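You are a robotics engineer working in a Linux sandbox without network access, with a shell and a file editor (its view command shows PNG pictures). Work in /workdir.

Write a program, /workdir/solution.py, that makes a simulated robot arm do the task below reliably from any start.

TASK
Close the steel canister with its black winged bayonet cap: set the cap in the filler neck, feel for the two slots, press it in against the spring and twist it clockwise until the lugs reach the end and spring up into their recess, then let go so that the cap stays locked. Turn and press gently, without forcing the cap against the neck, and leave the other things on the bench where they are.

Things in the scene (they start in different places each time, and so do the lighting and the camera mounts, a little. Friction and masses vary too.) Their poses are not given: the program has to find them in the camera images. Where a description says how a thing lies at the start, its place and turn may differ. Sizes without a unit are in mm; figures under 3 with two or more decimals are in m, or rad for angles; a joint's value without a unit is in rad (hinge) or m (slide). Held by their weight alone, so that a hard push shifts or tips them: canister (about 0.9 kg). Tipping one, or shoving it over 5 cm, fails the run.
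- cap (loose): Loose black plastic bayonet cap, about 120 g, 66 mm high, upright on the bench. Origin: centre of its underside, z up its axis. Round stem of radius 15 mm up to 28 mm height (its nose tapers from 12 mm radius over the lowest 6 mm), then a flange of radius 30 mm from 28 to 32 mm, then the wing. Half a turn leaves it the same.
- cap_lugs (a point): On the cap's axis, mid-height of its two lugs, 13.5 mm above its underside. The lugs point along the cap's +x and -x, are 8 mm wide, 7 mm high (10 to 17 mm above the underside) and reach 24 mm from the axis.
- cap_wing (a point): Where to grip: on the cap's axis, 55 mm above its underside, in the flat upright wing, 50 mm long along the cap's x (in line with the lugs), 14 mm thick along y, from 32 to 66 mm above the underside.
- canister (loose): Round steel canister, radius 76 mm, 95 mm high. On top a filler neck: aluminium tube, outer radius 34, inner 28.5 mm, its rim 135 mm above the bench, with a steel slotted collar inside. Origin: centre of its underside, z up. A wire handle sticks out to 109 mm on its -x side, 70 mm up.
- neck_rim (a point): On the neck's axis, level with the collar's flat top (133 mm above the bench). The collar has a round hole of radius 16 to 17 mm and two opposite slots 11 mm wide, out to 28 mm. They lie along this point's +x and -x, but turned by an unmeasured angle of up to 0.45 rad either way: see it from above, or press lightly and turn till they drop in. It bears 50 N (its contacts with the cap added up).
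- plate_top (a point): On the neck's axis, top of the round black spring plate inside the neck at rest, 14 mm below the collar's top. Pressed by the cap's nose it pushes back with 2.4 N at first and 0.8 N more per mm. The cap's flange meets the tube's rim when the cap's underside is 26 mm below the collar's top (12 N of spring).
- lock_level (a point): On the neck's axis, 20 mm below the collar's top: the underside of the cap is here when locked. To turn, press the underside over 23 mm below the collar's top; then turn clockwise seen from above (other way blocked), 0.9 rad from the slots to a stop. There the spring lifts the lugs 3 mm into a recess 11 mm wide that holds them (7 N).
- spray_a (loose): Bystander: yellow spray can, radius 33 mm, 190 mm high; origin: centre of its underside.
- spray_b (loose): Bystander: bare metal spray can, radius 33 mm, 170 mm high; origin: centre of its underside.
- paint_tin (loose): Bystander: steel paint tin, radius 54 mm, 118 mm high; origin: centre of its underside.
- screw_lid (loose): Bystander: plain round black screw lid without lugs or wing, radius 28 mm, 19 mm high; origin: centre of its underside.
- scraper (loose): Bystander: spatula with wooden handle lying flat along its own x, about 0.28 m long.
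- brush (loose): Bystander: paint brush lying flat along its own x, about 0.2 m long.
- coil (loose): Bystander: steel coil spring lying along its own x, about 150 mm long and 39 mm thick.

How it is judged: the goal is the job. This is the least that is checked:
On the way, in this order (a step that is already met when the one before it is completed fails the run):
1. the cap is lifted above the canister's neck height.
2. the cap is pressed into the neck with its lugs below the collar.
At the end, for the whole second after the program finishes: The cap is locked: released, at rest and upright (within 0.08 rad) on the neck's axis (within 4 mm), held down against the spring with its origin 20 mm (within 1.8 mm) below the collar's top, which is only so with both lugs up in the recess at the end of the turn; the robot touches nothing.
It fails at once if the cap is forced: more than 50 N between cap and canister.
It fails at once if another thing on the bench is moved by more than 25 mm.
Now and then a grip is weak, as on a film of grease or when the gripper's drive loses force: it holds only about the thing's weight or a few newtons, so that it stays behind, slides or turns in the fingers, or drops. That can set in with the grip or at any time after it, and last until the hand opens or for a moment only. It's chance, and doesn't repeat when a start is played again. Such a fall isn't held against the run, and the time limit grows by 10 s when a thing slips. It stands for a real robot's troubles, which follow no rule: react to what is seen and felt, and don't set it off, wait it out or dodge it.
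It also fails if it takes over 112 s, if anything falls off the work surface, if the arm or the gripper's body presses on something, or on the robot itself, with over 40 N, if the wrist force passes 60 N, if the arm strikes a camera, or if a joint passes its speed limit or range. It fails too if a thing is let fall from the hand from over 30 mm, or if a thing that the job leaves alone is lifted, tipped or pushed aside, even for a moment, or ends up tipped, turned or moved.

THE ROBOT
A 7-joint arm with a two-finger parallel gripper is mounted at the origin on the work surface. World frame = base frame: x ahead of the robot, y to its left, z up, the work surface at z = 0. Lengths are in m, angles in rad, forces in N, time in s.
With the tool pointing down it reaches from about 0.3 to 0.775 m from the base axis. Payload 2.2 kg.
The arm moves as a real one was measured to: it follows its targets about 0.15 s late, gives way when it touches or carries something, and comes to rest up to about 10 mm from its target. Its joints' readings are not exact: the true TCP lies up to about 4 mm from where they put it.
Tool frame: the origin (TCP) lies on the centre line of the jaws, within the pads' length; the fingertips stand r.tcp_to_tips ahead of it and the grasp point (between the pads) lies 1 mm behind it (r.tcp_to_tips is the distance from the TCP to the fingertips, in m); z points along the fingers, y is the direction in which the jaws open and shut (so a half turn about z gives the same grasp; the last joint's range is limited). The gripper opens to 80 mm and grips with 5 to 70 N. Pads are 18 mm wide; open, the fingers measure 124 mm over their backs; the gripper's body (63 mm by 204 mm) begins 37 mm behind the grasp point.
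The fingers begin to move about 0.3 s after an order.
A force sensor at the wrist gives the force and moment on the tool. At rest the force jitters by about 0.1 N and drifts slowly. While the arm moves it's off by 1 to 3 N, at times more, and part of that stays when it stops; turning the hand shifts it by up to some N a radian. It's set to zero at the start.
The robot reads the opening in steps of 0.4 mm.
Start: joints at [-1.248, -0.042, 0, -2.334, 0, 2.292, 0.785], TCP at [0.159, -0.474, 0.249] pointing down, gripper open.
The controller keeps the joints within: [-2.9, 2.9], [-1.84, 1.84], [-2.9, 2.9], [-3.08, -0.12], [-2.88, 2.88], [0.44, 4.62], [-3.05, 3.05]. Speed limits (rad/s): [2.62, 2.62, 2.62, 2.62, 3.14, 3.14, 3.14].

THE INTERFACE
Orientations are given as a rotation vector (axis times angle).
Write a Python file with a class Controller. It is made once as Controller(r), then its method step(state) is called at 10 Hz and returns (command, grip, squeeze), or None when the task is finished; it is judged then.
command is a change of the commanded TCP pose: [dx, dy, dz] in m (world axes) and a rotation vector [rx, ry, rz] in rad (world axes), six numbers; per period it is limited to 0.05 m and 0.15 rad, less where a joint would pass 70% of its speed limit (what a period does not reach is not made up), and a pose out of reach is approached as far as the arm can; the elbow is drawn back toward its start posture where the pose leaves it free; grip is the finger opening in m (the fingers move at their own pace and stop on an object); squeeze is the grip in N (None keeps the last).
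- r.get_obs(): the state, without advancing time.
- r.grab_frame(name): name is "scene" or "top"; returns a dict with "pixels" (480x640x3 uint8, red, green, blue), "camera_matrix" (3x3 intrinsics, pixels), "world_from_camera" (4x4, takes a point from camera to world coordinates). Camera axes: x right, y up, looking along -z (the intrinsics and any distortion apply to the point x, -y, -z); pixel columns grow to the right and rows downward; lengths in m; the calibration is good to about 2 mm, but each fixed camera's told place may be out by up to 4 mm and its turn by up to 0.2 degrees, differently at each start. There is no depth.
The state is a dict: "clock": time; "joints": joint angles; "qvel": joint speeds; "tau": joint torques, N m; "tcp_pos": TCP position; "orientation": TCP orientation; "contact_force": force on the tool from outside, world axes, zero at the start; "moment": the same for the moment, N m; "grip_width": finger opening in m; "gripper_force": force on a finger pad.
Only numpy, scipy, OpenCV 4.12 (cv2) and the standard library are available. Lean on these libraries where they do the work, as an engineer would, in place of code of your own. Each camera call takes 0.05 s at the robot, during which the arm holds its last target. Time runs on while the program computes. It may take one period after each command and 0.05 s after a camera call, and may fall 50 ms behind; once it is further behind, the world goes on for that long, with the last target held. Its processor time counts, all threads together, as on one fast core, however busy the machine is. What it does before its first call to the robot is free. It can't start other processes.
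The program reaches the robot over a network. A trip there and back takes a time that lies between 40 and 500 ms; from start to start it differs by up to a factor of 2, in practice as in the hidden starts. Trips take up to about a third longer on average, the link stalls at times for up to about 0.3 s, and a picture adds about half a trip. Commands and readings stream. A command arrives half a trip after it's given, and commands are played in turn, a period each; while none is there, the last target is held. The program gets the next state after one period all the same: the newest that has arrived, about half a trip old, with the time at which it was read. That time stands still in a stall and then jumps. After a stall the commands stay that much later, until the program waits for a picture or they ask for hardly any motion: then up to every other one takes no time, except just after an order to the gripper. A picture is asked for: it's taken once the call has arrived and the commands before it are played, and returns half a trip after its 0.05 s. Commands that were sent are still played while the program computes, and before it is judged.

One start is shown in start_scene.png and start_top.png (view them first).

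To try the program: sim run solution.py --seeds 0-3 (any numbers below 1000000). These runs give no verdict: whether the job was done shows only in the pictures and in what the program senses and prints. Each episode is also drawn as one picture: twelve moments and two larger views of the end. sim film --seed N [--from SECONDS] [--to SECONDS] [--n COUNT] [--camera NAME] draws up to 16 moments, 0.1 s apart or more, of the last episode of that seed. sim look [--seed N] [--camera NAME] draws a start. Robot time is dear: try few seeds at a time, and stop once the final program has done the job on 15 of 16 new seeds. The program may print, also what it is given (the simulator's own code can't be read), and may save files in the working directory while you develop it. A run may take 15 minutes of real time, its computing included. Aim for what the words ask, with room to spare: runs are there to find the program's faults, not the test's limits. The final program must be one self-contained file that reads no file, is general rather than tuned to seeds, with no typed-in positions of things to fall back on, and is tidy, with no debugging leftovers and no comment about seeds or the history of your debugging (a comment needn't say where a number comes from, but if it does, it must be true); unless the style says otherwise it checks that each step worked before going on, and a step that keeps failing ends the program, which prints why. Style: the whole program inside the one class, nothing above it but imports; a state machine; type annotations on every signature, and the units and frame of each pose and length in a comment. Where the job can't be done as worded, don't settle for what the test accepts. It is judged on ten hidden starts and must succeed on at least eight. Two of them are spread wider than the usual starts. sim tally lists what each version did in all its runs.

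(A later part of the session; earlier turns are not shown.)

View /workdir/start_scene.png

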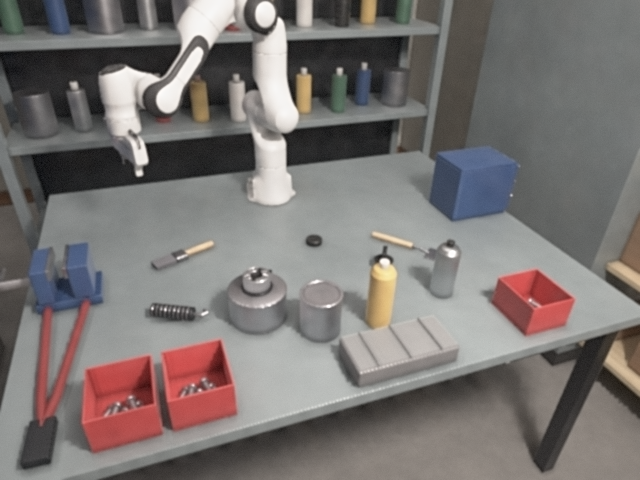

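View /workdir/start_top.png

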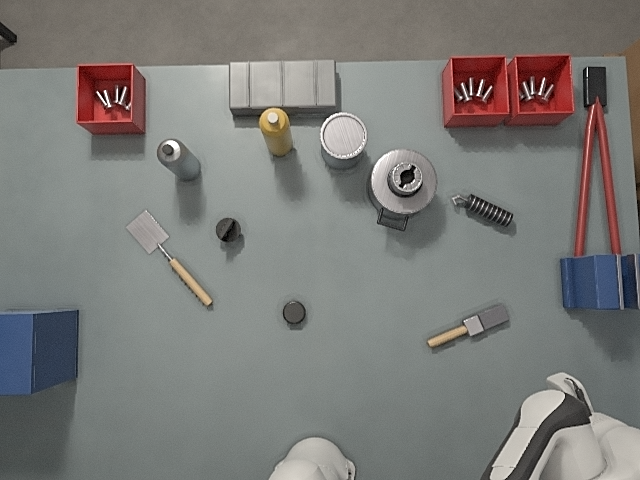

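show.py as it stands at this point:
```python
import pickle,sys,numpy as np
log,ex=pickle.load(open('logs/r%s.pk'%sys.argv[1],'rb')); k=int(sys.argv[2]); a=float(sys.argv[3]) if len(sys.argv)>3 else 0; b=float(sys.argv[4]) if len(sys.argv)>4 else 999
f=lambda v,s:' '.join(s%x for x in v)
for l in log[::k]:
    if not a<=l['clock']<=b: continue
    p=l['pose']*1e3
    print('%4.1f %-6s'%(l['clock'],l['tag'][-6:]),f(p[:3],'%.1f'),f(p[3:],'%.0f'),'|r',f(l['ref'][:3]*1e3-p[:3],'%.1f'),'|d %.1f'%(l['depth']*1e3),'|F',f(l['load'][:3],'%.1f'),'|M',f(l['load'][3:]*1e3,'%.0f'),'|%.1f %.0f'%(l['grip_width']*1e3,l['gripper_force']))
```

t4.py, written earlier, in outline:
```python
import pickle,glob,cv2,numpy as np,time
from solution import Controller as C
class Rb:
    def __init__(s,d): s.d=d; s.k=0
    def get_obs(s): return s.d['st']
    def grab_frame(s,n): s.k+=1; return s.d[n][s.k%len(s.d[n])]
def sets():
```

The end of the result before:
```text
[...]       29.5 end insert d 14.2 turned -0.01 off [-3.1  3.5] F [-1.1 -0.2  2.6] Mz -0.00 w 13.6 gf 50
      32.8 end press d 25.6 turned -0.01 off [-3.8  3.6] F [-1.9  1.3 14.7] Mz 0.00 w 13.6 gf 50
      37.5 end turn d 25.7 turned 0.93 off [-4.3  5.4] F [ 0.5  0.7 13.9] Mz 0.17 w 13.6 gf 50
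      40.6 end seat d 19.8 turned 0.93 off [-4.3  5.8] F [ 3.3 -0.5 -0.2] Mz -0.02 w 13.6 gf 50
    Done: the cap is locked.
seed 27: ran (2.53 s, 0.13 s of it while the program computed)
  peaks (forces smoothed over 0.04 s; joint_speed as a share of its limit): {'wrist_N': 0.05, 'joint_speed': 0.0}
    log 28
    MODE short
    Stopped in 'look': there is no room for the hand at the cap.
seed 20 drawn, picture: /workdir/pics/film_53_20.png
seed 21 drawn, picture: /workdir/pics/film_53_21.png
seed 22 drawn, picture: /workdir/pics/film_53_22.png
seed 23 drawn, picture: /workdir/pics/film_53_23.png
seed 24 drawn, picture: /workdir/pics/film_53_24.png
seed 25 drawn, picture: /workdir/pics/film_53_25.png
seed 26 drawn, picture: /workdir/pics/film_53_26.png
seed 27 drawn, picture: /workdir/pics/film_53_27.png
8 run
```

```bash
cd /workdir; python3 - <<'E'
import pickle,cv2,numpy as np
o=[]
for i,k in((28,0),(23,2),(23,4),(23,6)):
    log,pics=pickle.load(open('logs/r%d.pk'%i,'rb'))
    o.append(np.hstack([cv2.resize(pics[k][2][100:330,120:440,::-1],None,fx=2.5,fy=2.5,interpolation=cv2.INTER_CUBIC),cv2.resize(pics[k+1][2][150:380,200:520,::-1],None,fx=2.5,fy=2.5,interpolation=cv2.INTER_CUBIC)]))
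cv2.imwrite('z.png',np.vstack(o[:3]))
E
python3 show.py 24 3 23 34; echo; python3 show.py 21 3 39.5 51; echo; python3 show.py 27 3 19 30
```

View /workdir/z.png

```text
23.1 insert 565.9 -129.2 173.8 11 3 136 |r -1.3 -0.6 -3.8 |d 4.2 |F -0.4 -0.1 0.6 |M -41 136 -0 |13.6 50
23.4 insert 564.9 -129.0 172.0 9 3 139 |r -0.5 -0.8 -4.2 |d 6.1 |F -0.9 0.0 0.8 |M 4 231 2 |13.6 50
23.6 insert 564.8 -129.0 169.6 9 3 140 |r -0.6 -0.8 -3.5 |d 8.5 |F -1.0 0.1 0.5 |M 16 220 -2 |13.6 50
24.0 insert 564.8 -129.0 168.6 10 3 140 |r -1.2 -0.6 -4.3 |d 9.4 |F -1.8 0.5 2.8 |M 95 427 4 |13.6 50
24.3 insert 564.7 -129.0 168.5 10 3 141 |r -1.9 -0.4 -5.2 |d 9.5 |F -2.2 0.6 4.9 |M 137 556 -0 |13.6 50
24.6 _slots 564.7 -129.0 168.4 10 3 141 |r -2.8 -0.2 -5.3 |d 9.6 |F -2.6 0.7 6.6 |M 174 661 -4 |13.6 50
24.9 _slots 564.7 -129.0 168.3 10 2 141 |r -3.8 0.1 -4.4 |d 9.7 |F -3.3 0.9 8.8 |M 206 787 1 |13.6 50
25.2 _slots 564.8 -128.9 168.3 6 3 149 |r -5.0 0.2 -3.0 |d 9.8 |F -3.7 0.8 10.0 |M 164 838 -42 |13.6 50
25.5 _slots 564.8 -129.0 168.3 5 3 187 |r -6.3 0.6 -1.3 |d 9.8 |F -3.6 0.7 11.4 |M 175 871 -60 |13.6 50
25.8 _slots 564.8 -129.1 168.4 5 3 201 |r -7.4 0.9 0.4 |d 9.7 |F -2.8 0.6 9.9 |M 161 708 -55 |13.6 50
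26.1 _slots 564.6 -129.1 168.4 5 1 184 |r -8.0 1.2 1.2 |d 9.7 |F -1.6 1.1 8.0 |M 265 426 45 |13.6 50
26.4 _slots 564.4 -129.0 168.4 4 -0 141 |r -8.1 1.6 1.4 |d 9.7 |F -0.2 1.2 6.6 |M 332 158 33 |13.6 50
26.7 _slots 564.1 -129.0 168.4 4 -1 96 |r -7.9 1.9 1.0 |d 9.7 |F 0.3 0.7 5.3 |M 154 55 23 |13.6 50
27.0 _slots 564.0 -128.9 168.3 4 -1 60 |r -7.8 1.9 0.6 |d 9.8 |F -0.1 0.2 5.1 |M -30 31 20 |13.6 50
27.3 _slots 563.9 -128.9 168.2 4 -2 54 |r -7.8 1.8 0.1 |d 9.9 |F 0.0 -0.1 5.2 |M -75 29 13 |13.6 50
27.6 _slots 563.8 -128.7 168.3 4 -2 88 |r -7.8 1.4 -0.4 |d 9.8 |F -0.3 0.4 5.8 |M -65 59 -18 |13.6 50
27.9 _slots 563.9 -128.4 168.3 3 -3 129 |r -8.0 1.0 -0.5 |d 9.7 |F -0.0 0.0 6.3 |M -93 83 -20 |13.6 50
28.2 _slots 563.9 -128.3 168.4 3 -3 178 |r -8.1 0.8 -0.5 |d 9.7 |F 0.6 -0.6 6.9 |M -82 94 -25 |13.6 50
28.5 _slots 563.9 -128.4 168.4 3 -3 222 |r -8.3 0.8 -0.5 |d 9.7 |F 0.2 -0.3 6.5 |M -80 105 -13 |13.6 50
28.8 _slots 563.8 -128.4 168.4 3 -3 265 |r -8.4 0.7 -0.3 |d 9.6 |F -0.1 -0.1 7.4 |M -66 124 -18 |13.6 50
29.1 _slots 563.7 -128.2 168.4 3 -3 308 |r -8.4 0.4 -0.1 |d 9.6 |F -0.4 0.2 7.2 |M -6 149 -23 |13.6 50
29.4 _slots 563.4 -128.1 168.4 4 -3 350 |r -8.4 0.4 0.1 |d 9.6 |F -0.0 0.2 6.7 |M 9 154 -33 |13.6 50
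29.7 _slots 563.4 -128.1 168.5 4 -3 354 |r -8.5 0.4 -0.0 |d 9.6 |F -0.0 0.2 6.1 |M 45 85 -30 |13.6 50
30.0 _slots 563.5 -128.5 168.5 3 -4 322 |r -8.7 0.7 -0.2 |d 9.6 |F 0.5 -1.0 6.0 |M -149 -8 4 |13.6 50
30.1 _slots 563.6 -128.8 168.5 3 -5 302 |r -8.7 0.7 -0.4 |d 9.5 |F 0.7 -0.7 5.8 |M -255 -51 11 |13.6 50
30.6 _slots 563.6 -129.4 168.5 3 -6 234 |r -8.6 1.1 -0.5 |d 9.6 |F 0.7 -0.4 6.0 |M -163 -41 19 |13.6 50
30.9 _slots 563.4 -129.5 168.5 3 -6 197 |r -8.5 1.1 -0.5 |d 9.6 |F 0.6 0.0 6.3 |M -39 35 24 |13.6 50
31.2 _slots 563.2 -129.7 168.4 3 -5 144 |r -8.3 1.3 -0.5 |d 9.6 |F -0.0 0.6 6.6 |M 101 79 32 |13.6 50
31.5 _slots 563.1 -129.7 168.4 3 -5 101 |r -8.3 1.5 -0.3 |d 9.7 |F 0.1 0.9 7.2 |M 223 79 37 |13.6 50
31.8 _slots 563.0 -129.5 168.3 2 -5 56 |r -8.3 1.7 -0.2 |d 9.7 |F 0.8 1.5 6.2 |M 222 -45 42 |13.6 50
32.1 _slots 562.9 -129.3 168.1 1 -4 13 |r -8.0 1.8 -0.5 |d 9.9 |F 1.0 1.7 4.8 |M 209 -191 39 |13.6 50
32.4 insert 560.9 -127.9 165.4 1 -3 -34 |r -5.4 0.8 0.7 |d 12.7 |F 2.4 2.0 0.6 |M 318 -564 3 |13.6 50
32.7 insert 561.1 -127.9 165.3 -0 -4 -77 |r -4.7 1.2 -1.6 |d 12.8 |F 2.3 1.6 0.2 |M 264 -556 19 |13.6 50
33.0 insert 561.0 -127.7 165.0 -1 -4 -82 |r -3.9 1.3 -3.8 |d 13.1 |F 2.5 1.2 0.3 |M 200 -526 12 |13.6 50
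33.3 insert 560.9 -127.7 164.7 -1 -6 -61 |r -3.1 1.5 -5.6 |d 13.4 |F 1.9 1.0 1.6 |M 113 -479 2 |13.6 50
33.6 insert 560.9 -127.7 164.4 -1 -7 -60 |r -2.5 1.6 -7.1 |d 13.7 |F 1.7 0.8 2.6 |M 120 -359 -7 |13.6 50
33.9 press  560.9 -127.7 163.1 -1 -7 -60 |r -2.1 1.8 -8.2 |d 14.9 |F 1.3 0.4 4.0 |M 99 -252 -6 |13.6 50

39.6 insert 491.8 -116.3 177.7 2 2 -373 |r 0.8 -0.3 -3.8 |d 0.9 |F -0.4 -0.1 1.5 |M 7 72 5 |13.6 50
39.9 insert 492.3 -116.4 177.6 2 0 -373 |r 0.2 -0.2 -5.1 |d 1.0 |F -1.2 0.2 3.8 |M 31 175 -0 |13.6 50
40.2 d_hole 492.5 -116.4 177.5 2 -0 -373 |r 0.7 2.0 -5.4 |d 1.0 |F -1.5 0.1 5.3 |M 50 256 5 |13.6 50
40.5 d_hole 492.7 -116.3 177.5 2 -1 -373 |r -1.0 5.4 -5.2 |d 1.0 |F -1.5 -0.5 5.8 |M -124 289 -10 |13.6 50
40.9 d_hole 494.0 -114.1 177.4 2 -5 -368 |r -5.1 2.8 -5.1 |d 1.1 |F -0.7 -1.6 5.5 |M -345 76 -21 |13.6 50
41.1 d_hole 494.2 -113.2 177.4 2 -5 -366 |r -7.4 -0.1 -5.1 |d 1.1 |F -0.3 -1.1 5.6 |M -285 -17 -19 |13.6 50
41.5 d_hole 494.1 -113.3 177.4 2 -5 -366 |r -8.4 -2.6 -4.8 |d 1.2 |F 0.2 0.5 6.6 |M 130 -198 10 |13.6 50
41.7 d_hole 493.9 -113.9 177.3 2 -5 -368 |r -8.2 -4.8 -4.1 |d 1.2 |F 0.4 1.9 7.2 |M 433 -236 21 |13.6 50
42.0 d_hole 493.2 -116.9 177.4 2 -5 -373 |r -6.3 -4.3 -3.4 |d 1.2 |F 0.5 1.7 7.0 |M 427 -211 22 |13.6 50
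42.3 d_hole 492.7 -119.2 177.4 2 -5 -374 |r -3.8 -3.8 -2.9 |d 1.2 |F 0.3 1.7 6.6 |M 410 -207 19 |13.6 50
42.6 d_hole 492.3 -121.0 177.4 2 -5 -374 |r -0.8 -3.0 -2.7 |d 1.2 |F 0.1 1.2 5.6 |M 359 -180 15 |13.6 50
42.9 d_hole 492.0 -122.4 177.4 2 -5 -375 |r 2.1 -1.7 -3.3 |d 1.1 |F 0.2 0.9 3.5 |M 219 -105 11 |13.6 50
43.2 d_hole 493.2 -123.3 177.5 2 -6 -376 |r 3.4 0.2 -4.1 |d 1.0 |F -1.1 0.6 4.0 |M 102 169 7 |13.6 50
43.5 d_hole 495.7 -123.5 177.5 1 -7 -375 |r 3.0 2.1 -4.5 |d 1.0 |F -1.3 -0.3 4.7 |M -31 262 -4 |13.6 50
43.8 d_hole 498.0 -122.9 177.5 1 -9 -373 |r 2.1 3.7 -4.7 |d 1.0 |F -1.7 -0.4 5.0 |M -127 267 -6 |13.6 50
44.1 d_hole 500.0 -121.6 177.5 1 -10 -369 |r 0.7 4.9 -4.8 |d 1.0 |F -1.2 -0.9 5.4 |M -205 234 -7 |13.6 50
44.4 d_hole 500.6 -120.7 177.5 1 -10 -368 |r -0.1 6.6 -4.7 |d 1.0 |F -2.0 -2.1 5.5 |M -454 393 -24 |13.6 50
44.7 d_hole 500.8 -119.9 177.5 1 -10 -366 |r -1.3 8.3 -4.1 |d 1.0 |F -3.5 -2.6 7.4 |M -705 799 -40 |13.6 50
45.0 d_hole 501.3 -118.0 177.5 2 -11 -362 |r -3.3 8.3 -3.3 |d 1.0 |F -3.7 -3.2 7.6 |M -712 752 -44 |13.6 50
45.3 d_hole 501.6 -116.6 177.5 2 -11 -360 |r -5.8 8.4 -2.5 |d 1.0 |F -3.2 -3.2 7.2 |M -729 763 -41 |13.6 50
45.6 d_hole 501.8 -115.7 177.5 2 -11 -358 |r -8.4 8.3 -1.7 |d 1.1 |F -3.4 -3.2 7.8 |M -766 745 -45 |13.6 50
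45.9 d_hole 501.7 -115.6 177.4 3 -10 -358 |r -10.9 8.3 -0.4 |d 1.1 |F -3.1 -3.3 8.8 |M -811 664 -47 |13.6 50
46.2 d_hole 501.1 -113.8 177.4 3 -10 -355 |r -12.7 5.9 0.6 |d 1.1 |F -1.2 -2.2 7.1 |M -546 156 -25 |13.6 50
46.5 d_hole 500.3 -112.8 177.4 3 -9 -353 |r -14.2 3.6 0.7 |d 1.1 |F 0.8 -1.1 5.4 |M -277 -270 -11 |13.6 50
46.9 d_hole 498.3 -112.2 177.4 4 -8 -353 |r -14.0 1.3 0.6 |d 1.1 |F 1.2 -0.3 5.2 |M -102 -379 6 |13.6 50
47.1 d_hole 496.5 -111.9 177.4 4 -7 -353 |r -13.5 -1.2 0.4 |d 1.1 |F 1.4 -0.1 5.3 |M -75 -389 3 |13.6 50
47.4 d_hole 495.1 -112.5 177.4 4 -6 -355 |r -12.8 -3.0 0.3 |d 1.2 |F 1.2 0.5 5.2 |M 144 -375 14 |13.6 50
47.7 d_hole 493.6 -114.2 177.4 4 -5 -359 |r -11.4 -3.9 0.4 |d 1.2 |F 0.8 1.3 5.8 |M 271 -288 18 |13.6 50
48.0 d_hole 492.9 -116.1 177.3 4 -5 -363 |r -10.2 -4.4 0.5 |d 1.2 |F 0.1 1.2 5.7 |M 337 -201 24 |13.6 50
48.3 d_hole 492.4 -118.4 177.3 4 -5 -368 |r -8.5 -4.4 0.4 |d 1.2 |F 0.6 1.0 5.0 |M 304 -161 19 |13.6 50
48.6 d_hole 491.7 -120.8 177.3 4 -5 -372 |r -6.2 -4.0 -0.3 |d 1.2 |F 0.4 0.8 3.3 |M 201 -126 10 |13.6 50
48.9 insert 489.6 -122.5 175.9 5 -1 -375 |r -0.0 0.1 -0.7 |d 2.7 |F -0.3 0.7 0.1 |M 155 27 -6 |13.6 50
49.2 insert 489.5 -122.6 175.8 5 -1 -374 |r 0.0 0.5 -3.0 |d 2.8 |F -0.1 1.2 0.8 |M 299 30 4 |13.6 50
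49.5 insert 489.1 -121.9 174.1 6 2 -373 |r 0.3 0.3 -3.7 |d 4.4 |F -0.6 1.3 1.0 |M 330 80 4 |13.6 50
49.8 insert 488.8 -121.2 172.3 7 5 -372 |r 0.4 0.1 -3.8 |d 6.2 |F -1.1 1.5 2.1 |M 394 226 6 |13.6 50
50.1 insert 488.4 -120.9 171.0 8 8 -372 |r 0.2 0.4 -4.2 |d 7.5 |F -1.7 2.0 2.1 |M 401 399 0 |13.6 50
50.4 insert 488.2 -120.7 166.4 8 11 -372 |r -0.0 0.7 -2.0 |d 12.1 |F -1.3 2.0 0.3 |M 308 323 4 |13.6 50
50.7 insert 488.2 -120.7 165.5 8 11 -372 |r -0.5 1.0 -3.4 |d 13.1 |F -1.7 1.2 1.1 |M 245 349 5 |13.6 50

19.2 insert 585.4 -122.0 179.1 11 -0 528 |r -2.3 -0.6 -6.4 |d -0.3 |F -1.0 0.6 4.2 |M 24 220 -6 |13.6 50
19.5 d_hole 585.6 -122.1 179.0 11 -2 528 |r -1.7 1.6 -6.3 |d -0.2 |F -2.1 0.5 6.5 |M 47 392 -4 |13.6 50
19.8 d_hole 585.6 -122.0 178.9 12 -2 528 |r -3.3 5.1 -5.5 |d -0.2 |F -2.1 0.2 7.5 |M -17 446 -4 |13.6 50
20.1 d_hole 586.5 -120.8 178.9 12 -6 530 |r -7.0 3.4 -5.1 |d -0.2 |F -0.9 -1.2 6.3 |M -370 173 -20 |13.6 50
20.4 d_hole 587.0 -119.2 178.8 12 -8 534 |r -9.6 -0.1 -4.2 |d -0.1 |F -0.8 -1.3 7.7 |M -402 138 -22 |13.6 50
20.7 d_hole 586.9 -119.4 178.7 12 -8 534 |r -10.6 -2.6 -2.7 |d 0.0 |F -1.0 -0.1 9.2 |M -102 111 -9 |13.6 50
21.0 d_hole 586.7 -119.6 178.7 12 -10 533 |r -10.3 -5.1 -1.5 |d 0.0 |F 0.4 1.2 8.0 |M 273 -199 11 |13.6 50
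21.3 d_hole 586.2 -120.9 178.8 13 -10 531 |r -8.7 -6.3 -0.8 |d -0.0 |F 0.6 2.1 6.9 |M 418 -205 25 |13.6 50
21.6 d_hole 585.6 -123.8 178.9 13 -11 526 |r -6.1 -5.2 -0.5 |d -0.1 |F 0.2 1.9 6.2 |M 392 -109 16 |13.6 50
21.9 d_hole 585.2 -125.9 179.0 13 -11 522 |r -3.1 -4.1 -0.2 |d -0.2 |F 0.4 1.7 6.1 |M 331 -84 12 |13.6 50
22.2 d_hole 585.0 -127.1 179.1 13 -11 520 |r -0.3 -3.0 -0.2 |d -0.3 |F 0.2 1.5 5.2 |M 258 -38 4 |13.6 50
22.5 d_hole 585.0 -128.0 179.2 12 -11 520 |r 2.3 -1.2 -1.1 |d -0.4 |F 0.0 0.9 2.9 |M 149 10 7 |13.6 50
22.8 d_hole 585.1 -127.9 179.3 12 -11 521 |r 4.2 0.3 -2.8 |d -0.5 |F -0.6 0.3 1.3 |M 20 103 -0 |13.6 50
23.1 d_hole 587.0 -127.3 179.2 11 -13 524 |r 3.7 2.0 -4.3 |d -0.4 |F -0.7 -0.1 2.1 |M -75 171 -3 |13.6 50
23.4 d_hole 589.0 -126.2 179.1 11 -14 527 |r 2.4 3.5 -5.3 |d -0.4 |F -0.7 -0.2 3.6 |M -169 232 -7 |13.6 50
23.7 d_hole 590.3 -124.8 179.1 11 -15 530 |r 0.9 4.7 -5.7 |d -0.3 |F -1.0 -0.8 4.8 |M -261 220 -14 |13.6 50
24.0 d_hole 591.1 -122.9 179.0 11 -15 534 |r -0.9 5.2 -5.8 |d -0.3 |F -0.8 -0.9 5.2 |M -345 114 -13 |13.6 50
24.3 d_hole 591.6 -120.8 179.0 12 -16 538 |r -3.0 5.1 -5.8 |d -0.2 |F -0.1 -1.1 5.6 |M -381 84 -13 |13.6 50
24.6 d_hole 591.9 -119.2 179.0 13 -16 540 |r -5.4 5.0 -5.7 |d -0.2 |F -0.3 -1.4 5.6 |M -392 80 -10 |13.6 50
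24.9 d_hole 592.1 -117.9 178.9 14 -16 542 |r -8.1 4.5 -5.6 |d -0.2 |F -0.5 -1.3 5.8 |M -395 68 -14 |13.6 50
25.2 d_hole 592.0 -117.8 178.9 14 -15 542 |r -10.6 4.5 -4.9 |d -0.1 |F -0.1 -1.9 7.8 |M -496 -9 -24 |13.6 50
25.5 d_hole 592.0 -117.8 178.8 14 -15 543 |r -13.0 3.9 -3.5 |d -0.0 |F -0.0 -2.0 9.0 |M -533 -96 -24 |13.6 50
25.8 d_hole 591.5 -117.5 178.8 14 -16 543 |r -14.8 2.3 -2.1 |d -0.0 |F 1.2 -1.5 8.3 |M -387 -366 -20 |13.6 50
26.1 d_hole 589.6 -116.8 178.8 14 -15 543 |r -14.7 -0.1 -1.1 |d -0.0 |F 1.4 -0.4 7.3 |M -120 -443 -7 |13.6 50
26.4 d_hole 587.3 -116.4 178.8 15 -13 543 |r -13.7 -2.8 -0.6 |d -0.0 |F 1.3 -0.1 6.4 |M -84 -406 -16 |13.6 50
26.7 d_hole 585.3 -116.7 178.7 15 -11 542 |r -12.4 -4.9 -0.4 |d 0.1 |F 1.3 0.5 5.6 |M 108 -365 -1 |13.6 50
27.0 insert 580.2 -118.4 174.9 17 -1 537 |r 0.0 -0.0 2.3 |d 3.9 |F -0.0 0.1 0.5 |M -70 -4 -2 |13.6 50
27.3 insert 578.2 -120.5 173.2 18 1 533 |r 2.0 2.0 1.6 |d 5.6 |F 0.0 0.2 -0.0 |M -19 -1 2 |13.6 50
27.6 insert 579.8 -118.8 174.2 18 -3 536 |r 0.4 0.4 -1.7 |d 4.6 |F 0.0 0.4 -0.1 |M -15 -8 -3 |13.6 50
27.9 insert 580.0 -118.3 174.2 18 -3 537 |r 0.2 -0.3 -4.1 |d 4.6 |F -0.1 -0.1 0.1 |M -123 41 -3 |13.6 50
28.2 insert 580.2 -118.4 173.2 18 -3 537 |r -0.1 -0.6 -5.4 |d 5.6 |F -0.6 -1.8 1.6 |M -482 183 3 |13.6 50
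28.5 insert 580.1 -118.8 170.0 17 -1 538 |r -0.3 -1.0 -4.5 |d 8.8 |F -0.7 -1.5 0.4 |M -573 172 -3 |13.6 50
28.8 insert 580.2 -118.9 167.4 17 -1 537 |r -0.7 -1.7 -4.3 |d 11.4 |F -0.9 -1.4 0.6 |M -471 175 -2 |13.6 50
29.1 insert 580.3 -119.0 165.3 17 -1 537 |r -1.0 -2.1 -4.5 |d 13.5 |F -0.8 -0.7 1.2 |M -302 211 3 |13.6 50
29.4 insert 580.3 -119.1 165.0 17 -0 537 |r -1.4 -2.3 -6.1 |d 13.8 |F -1.4 -0.5 2.3 |M -166 296 -1 |13.6 50
29.7 press  580.3 -119.1 163.7 17 -0 537 |r -1.9 -2.4 -7.2 |d 15.0 |F -1.1 -0.0 3.2 |M -46 321 8 |13.6 50
30.0 press  580.2 -119.1 162.7 17 -1 537 |r -2.1 -2.4 -7.8 |d 16.1 |F -1.2 0.3 4.1 |M 10 301 0 |13.6 50
```

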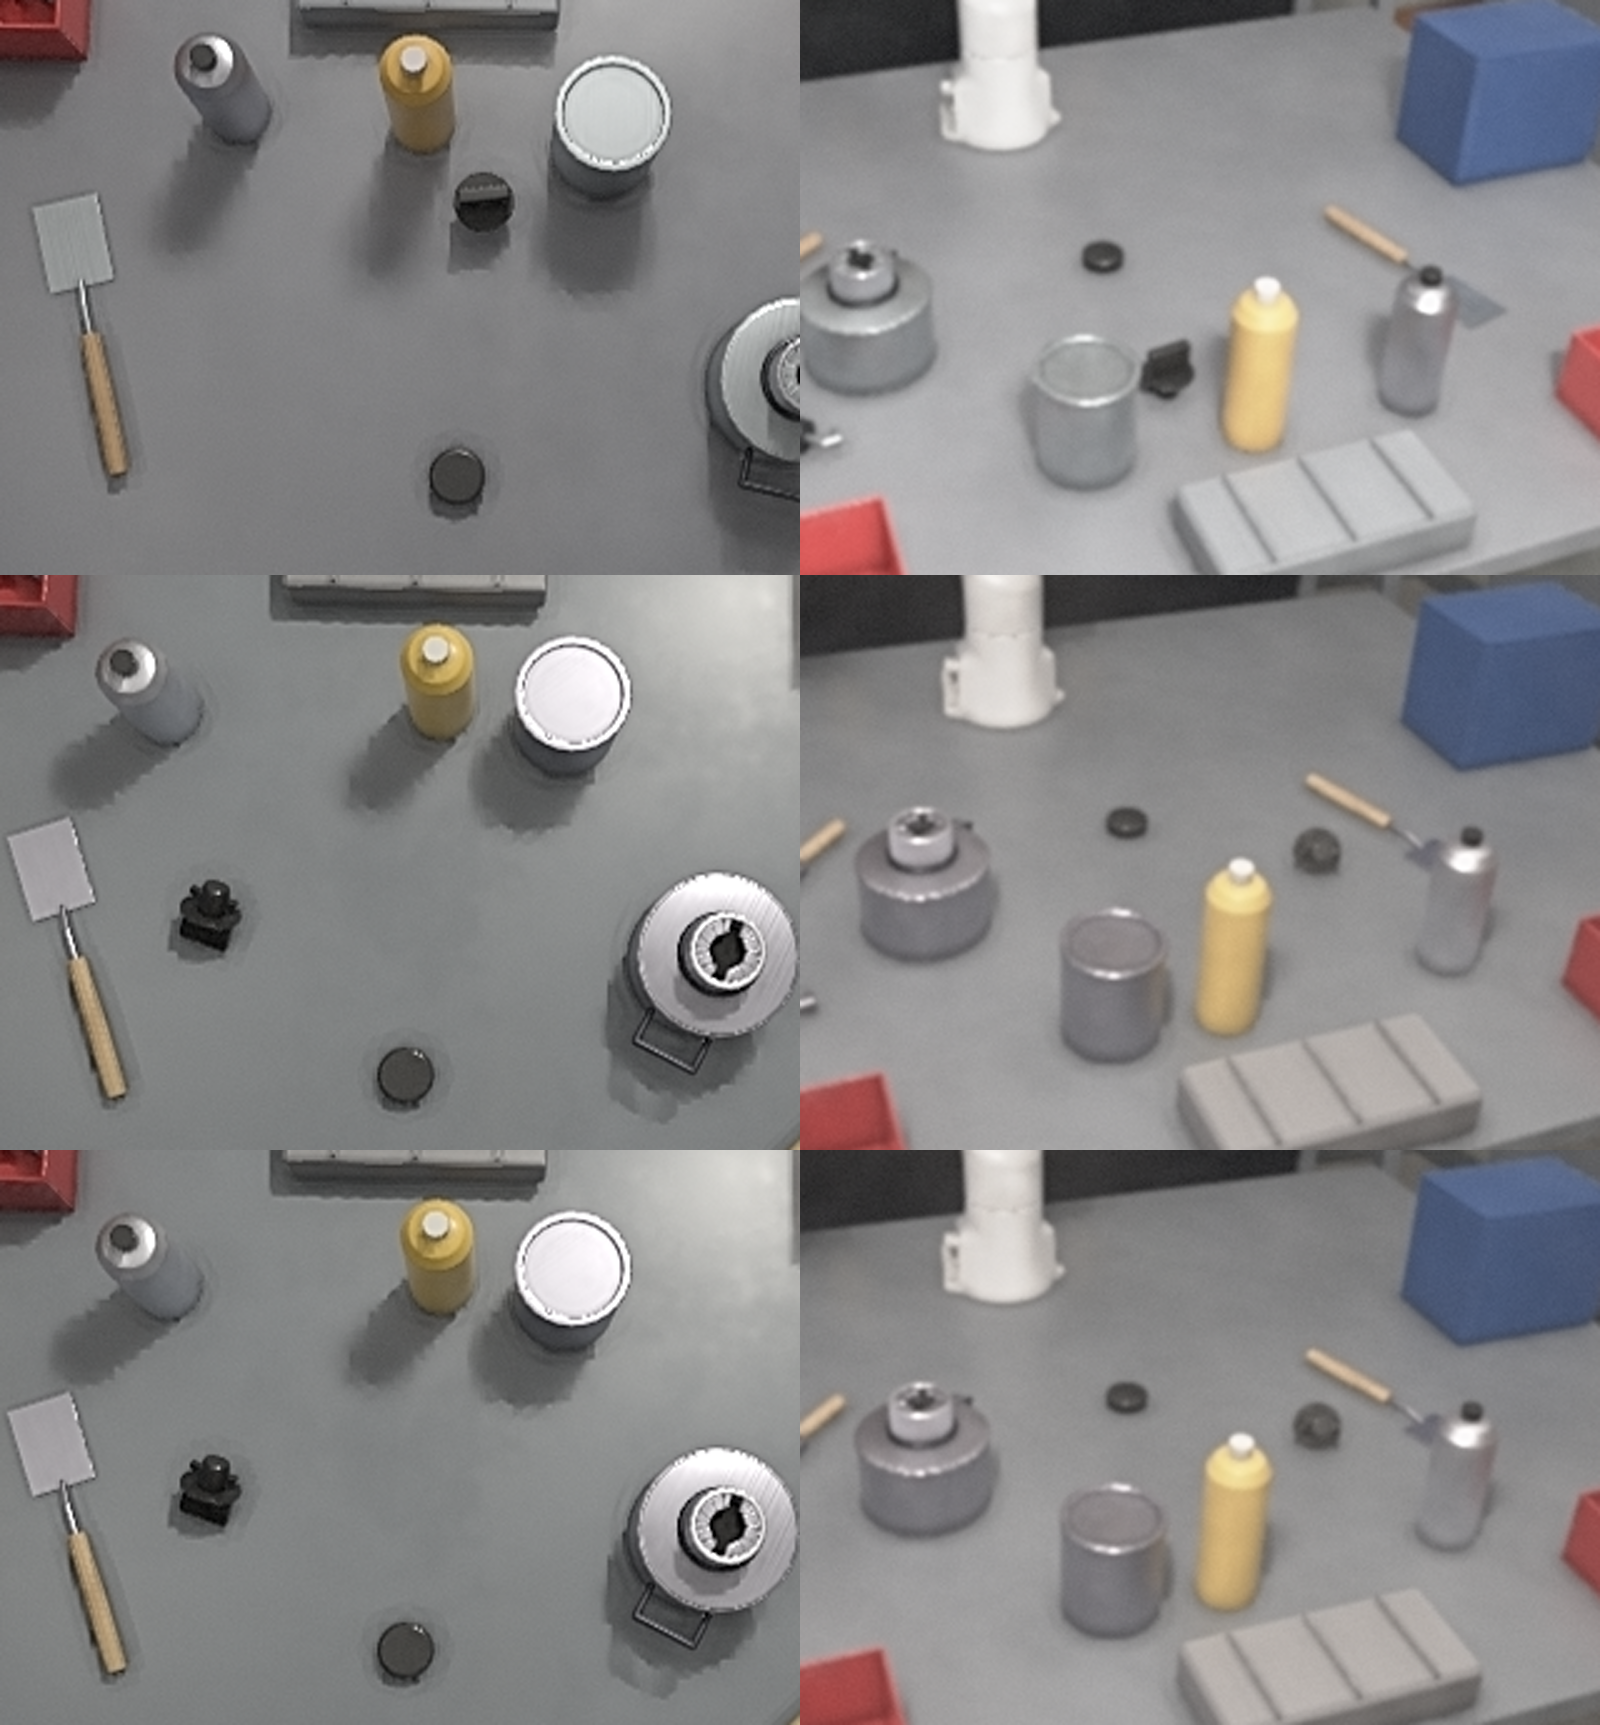

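```bash
cd /workdir; cat > t6.py <<'E'
import pickle,numpy as np
from t4 import *
E_=[]
for i in range(1,28):
    log,pics=pickle.load(open('logs/r%d.pk'%i,'rb'))
    c=[l for l in log if l['tag']=='carry']; t=[l for l in log if l['tag']=='turn']
    if t and i!=27: E_.append((t[0]['pose'][:2]-c[-1]['ref'][:2])*1e3)
E_=np.array(E_); print(E_.round(1).tolist(),E_.mean(0),E_.std(0))
d=pickle.load(open('data/s0.pk','rb'))
def fr(p): px=p[2].astype(np.float32); return dict(pixels=px,shade=np.log(px.mean(2)+8),projection=p[3])
for i in range(1,29):
    log,pics=pickle.load(open('logs/r%d.pk'%i,'rb')); c=C(Rb(d))
    for k in range(0,len(pics),2):
        top,sc=fr(pics[k]),fr(pics[k+1]); n=c.find_neck(top)
        if n: c.neck=n[0]; base=0
        else: base=.113
        r=c.ring_map(top,base+.032,.03)
        if base: r-=2*(c.distance_map(c.neck)>.02)
        f=max([c.fit_cap(top,sc,x,base) for x in c.peaks(r,1 if base else 14)],key=lambda f:f[0])
        print(i,k,base,'%.2f'%f[0],f[1]-(c.neck if base else 0),end=' | ')
    print()
E
python3 t6.py
```

```text
[[0.3, -4.6], [-2.3, -9.0], [-5.7, -5.0], [-2.0, -3.3], [-2.3, -1.2], [1.1, -2.1], [5.1, -6.7], [-1.1, 0.0], [0.0, 0.8], [-0.1, -1.2], [-0.2, 0.4], [-0.8, -1.6], [-0.1, 0.5], [-1.1, -0.6], [0.1, -0.6], [2.0, 1.7], [-2.2, -1.8], [-0.8, -2.9], [-1.8, -7.3], [0.9, -3.9], [-5.5, -3.7], [0.7, -0.6], [-3.9, 2.0], [-2.8, -8.3], [-1.2, 0.5]] [-0.937 -2.345] [2.218 3.023]
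1 0 0 1.86 [0.612 0.223] | 1 2 0.113 1.99 [-0.    -0.001] | 
2 0 0 1.68 [0.583 0.267] | 2 2 0.113 1.22 [ 0.009 -0.001] | 
3 0 0 1.57 [0.641 0.262] | 3 2 0.113 1.88 [-0.    -0.002] | 
4 0 0 1.97 [0.592 0.228] | 4 2 0.113 2.02 [ 0.001 -0.001] | 
5 0 0 1.73 [0.415 0.276] | 5 2 0.113 1.91 [-0.004  0.003] | 
6 0 0 1.99 [0.677 0.185] | 6 2 0.113 1.98 [-0.001  0.002] | 
7 0 0 2.11 [0.612 0.226] | 7 2 0.113 1.75 [0.001 0.   ] | 
8 0 0 1.95 [0.624 0.108] | 8 2 0.113 2.14 [-0.    -0.002] | 
9 0 0 2.05 [0.53  0.174] | 9 2 0.113 1.94 [-0.    -0.001] | 
10 0 0 1.89 [0.393 0.171] | 10 2 0.113 2.00 [-0.    -0.002] | 
11 0 0 1.96 [0.475 0.078] | 11 2 0.113 2.12 [-0.001  0.   ] | 
12 0 0 1.79 [0.664 0.166] | 12 2 0.113 1.75 [ 0.002 -0.001] | 
13 0 0 1.70 [0.627 0.036] | 13 2 0.113 2.13 [-0.    -0.001] | 
14 0 0 1.95 [0.536 0.219] | 14 2 0.113 1.78 [ 0.002 -0.001] | 
15 0 0 2.03 [0.423 0.129] | 15 2 0.113 2.03 [-0.001 -0.001] | 
16 0 0 1.68 [0.486 0.216] | 16 2 0.113 1.76 [-0. -0.] | 
17 0 0 2.14 [0.422 0.125] | 17 2 0.113 2.11 [-0.001 -0.   ] | 
18 0 0 1.74 [0.607 0.214] | 18 2 0.113 1.99 [-0.001 -0.   ] | 
19 0 0 1.63 [0.649 0.291] | 19 2 0.113 2.03 [ 0.001 -0.002] | 
20 0 0 1.87 [0.419 0.186] | 20 2 0.113 1.93 [-0.001  0.   ] | 
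21 0 0 1.93 [0.613 0.151] | 21 2 0 1.87 [0.614 0.152] | 21 4 0.113 2.03 [ 0.001 -0.001] | 
22 0 0 1.93 [0.575 0.142] | 22 2 0.113 1.96 [ 0.001 -0.003] | 
23 0 0 2.00 [0.615 0.224] | 23 2 0 1.28 [ 0.577 -0.423] | 23 4 0 1.17 [0.51  0.256] | 23 6 0 1.22 [0.504 0.262] | 23 8 0 1.11 [0.52  0.259] | 23 10 0 1.11 [ 0.563 -0.449] | 23 12 0 1.19 [0.518 0.259] | 23 14 0 1.08 [ 0.563 -0.449] | 
24 0 0 2.03 [0.44  0.064] | 24 2 0.113 2.13 [-0.    -0.001] | 
25 0 0 1.43 [0.625 0.202] | 25 2 0.113 1.85 [ 0.001 -0.003] | 
26 0 0 2.03 [0.524 0.321] | 26 2 0.113 1.89 [-0.002 -0.   ] | 
27 0 0 1.86 [0.507 0.101] | 27 2 0.113 1.75 [ 0.001 -0.001] | 
28 0 0 2.09 [ 0.67  -0.001] |
```

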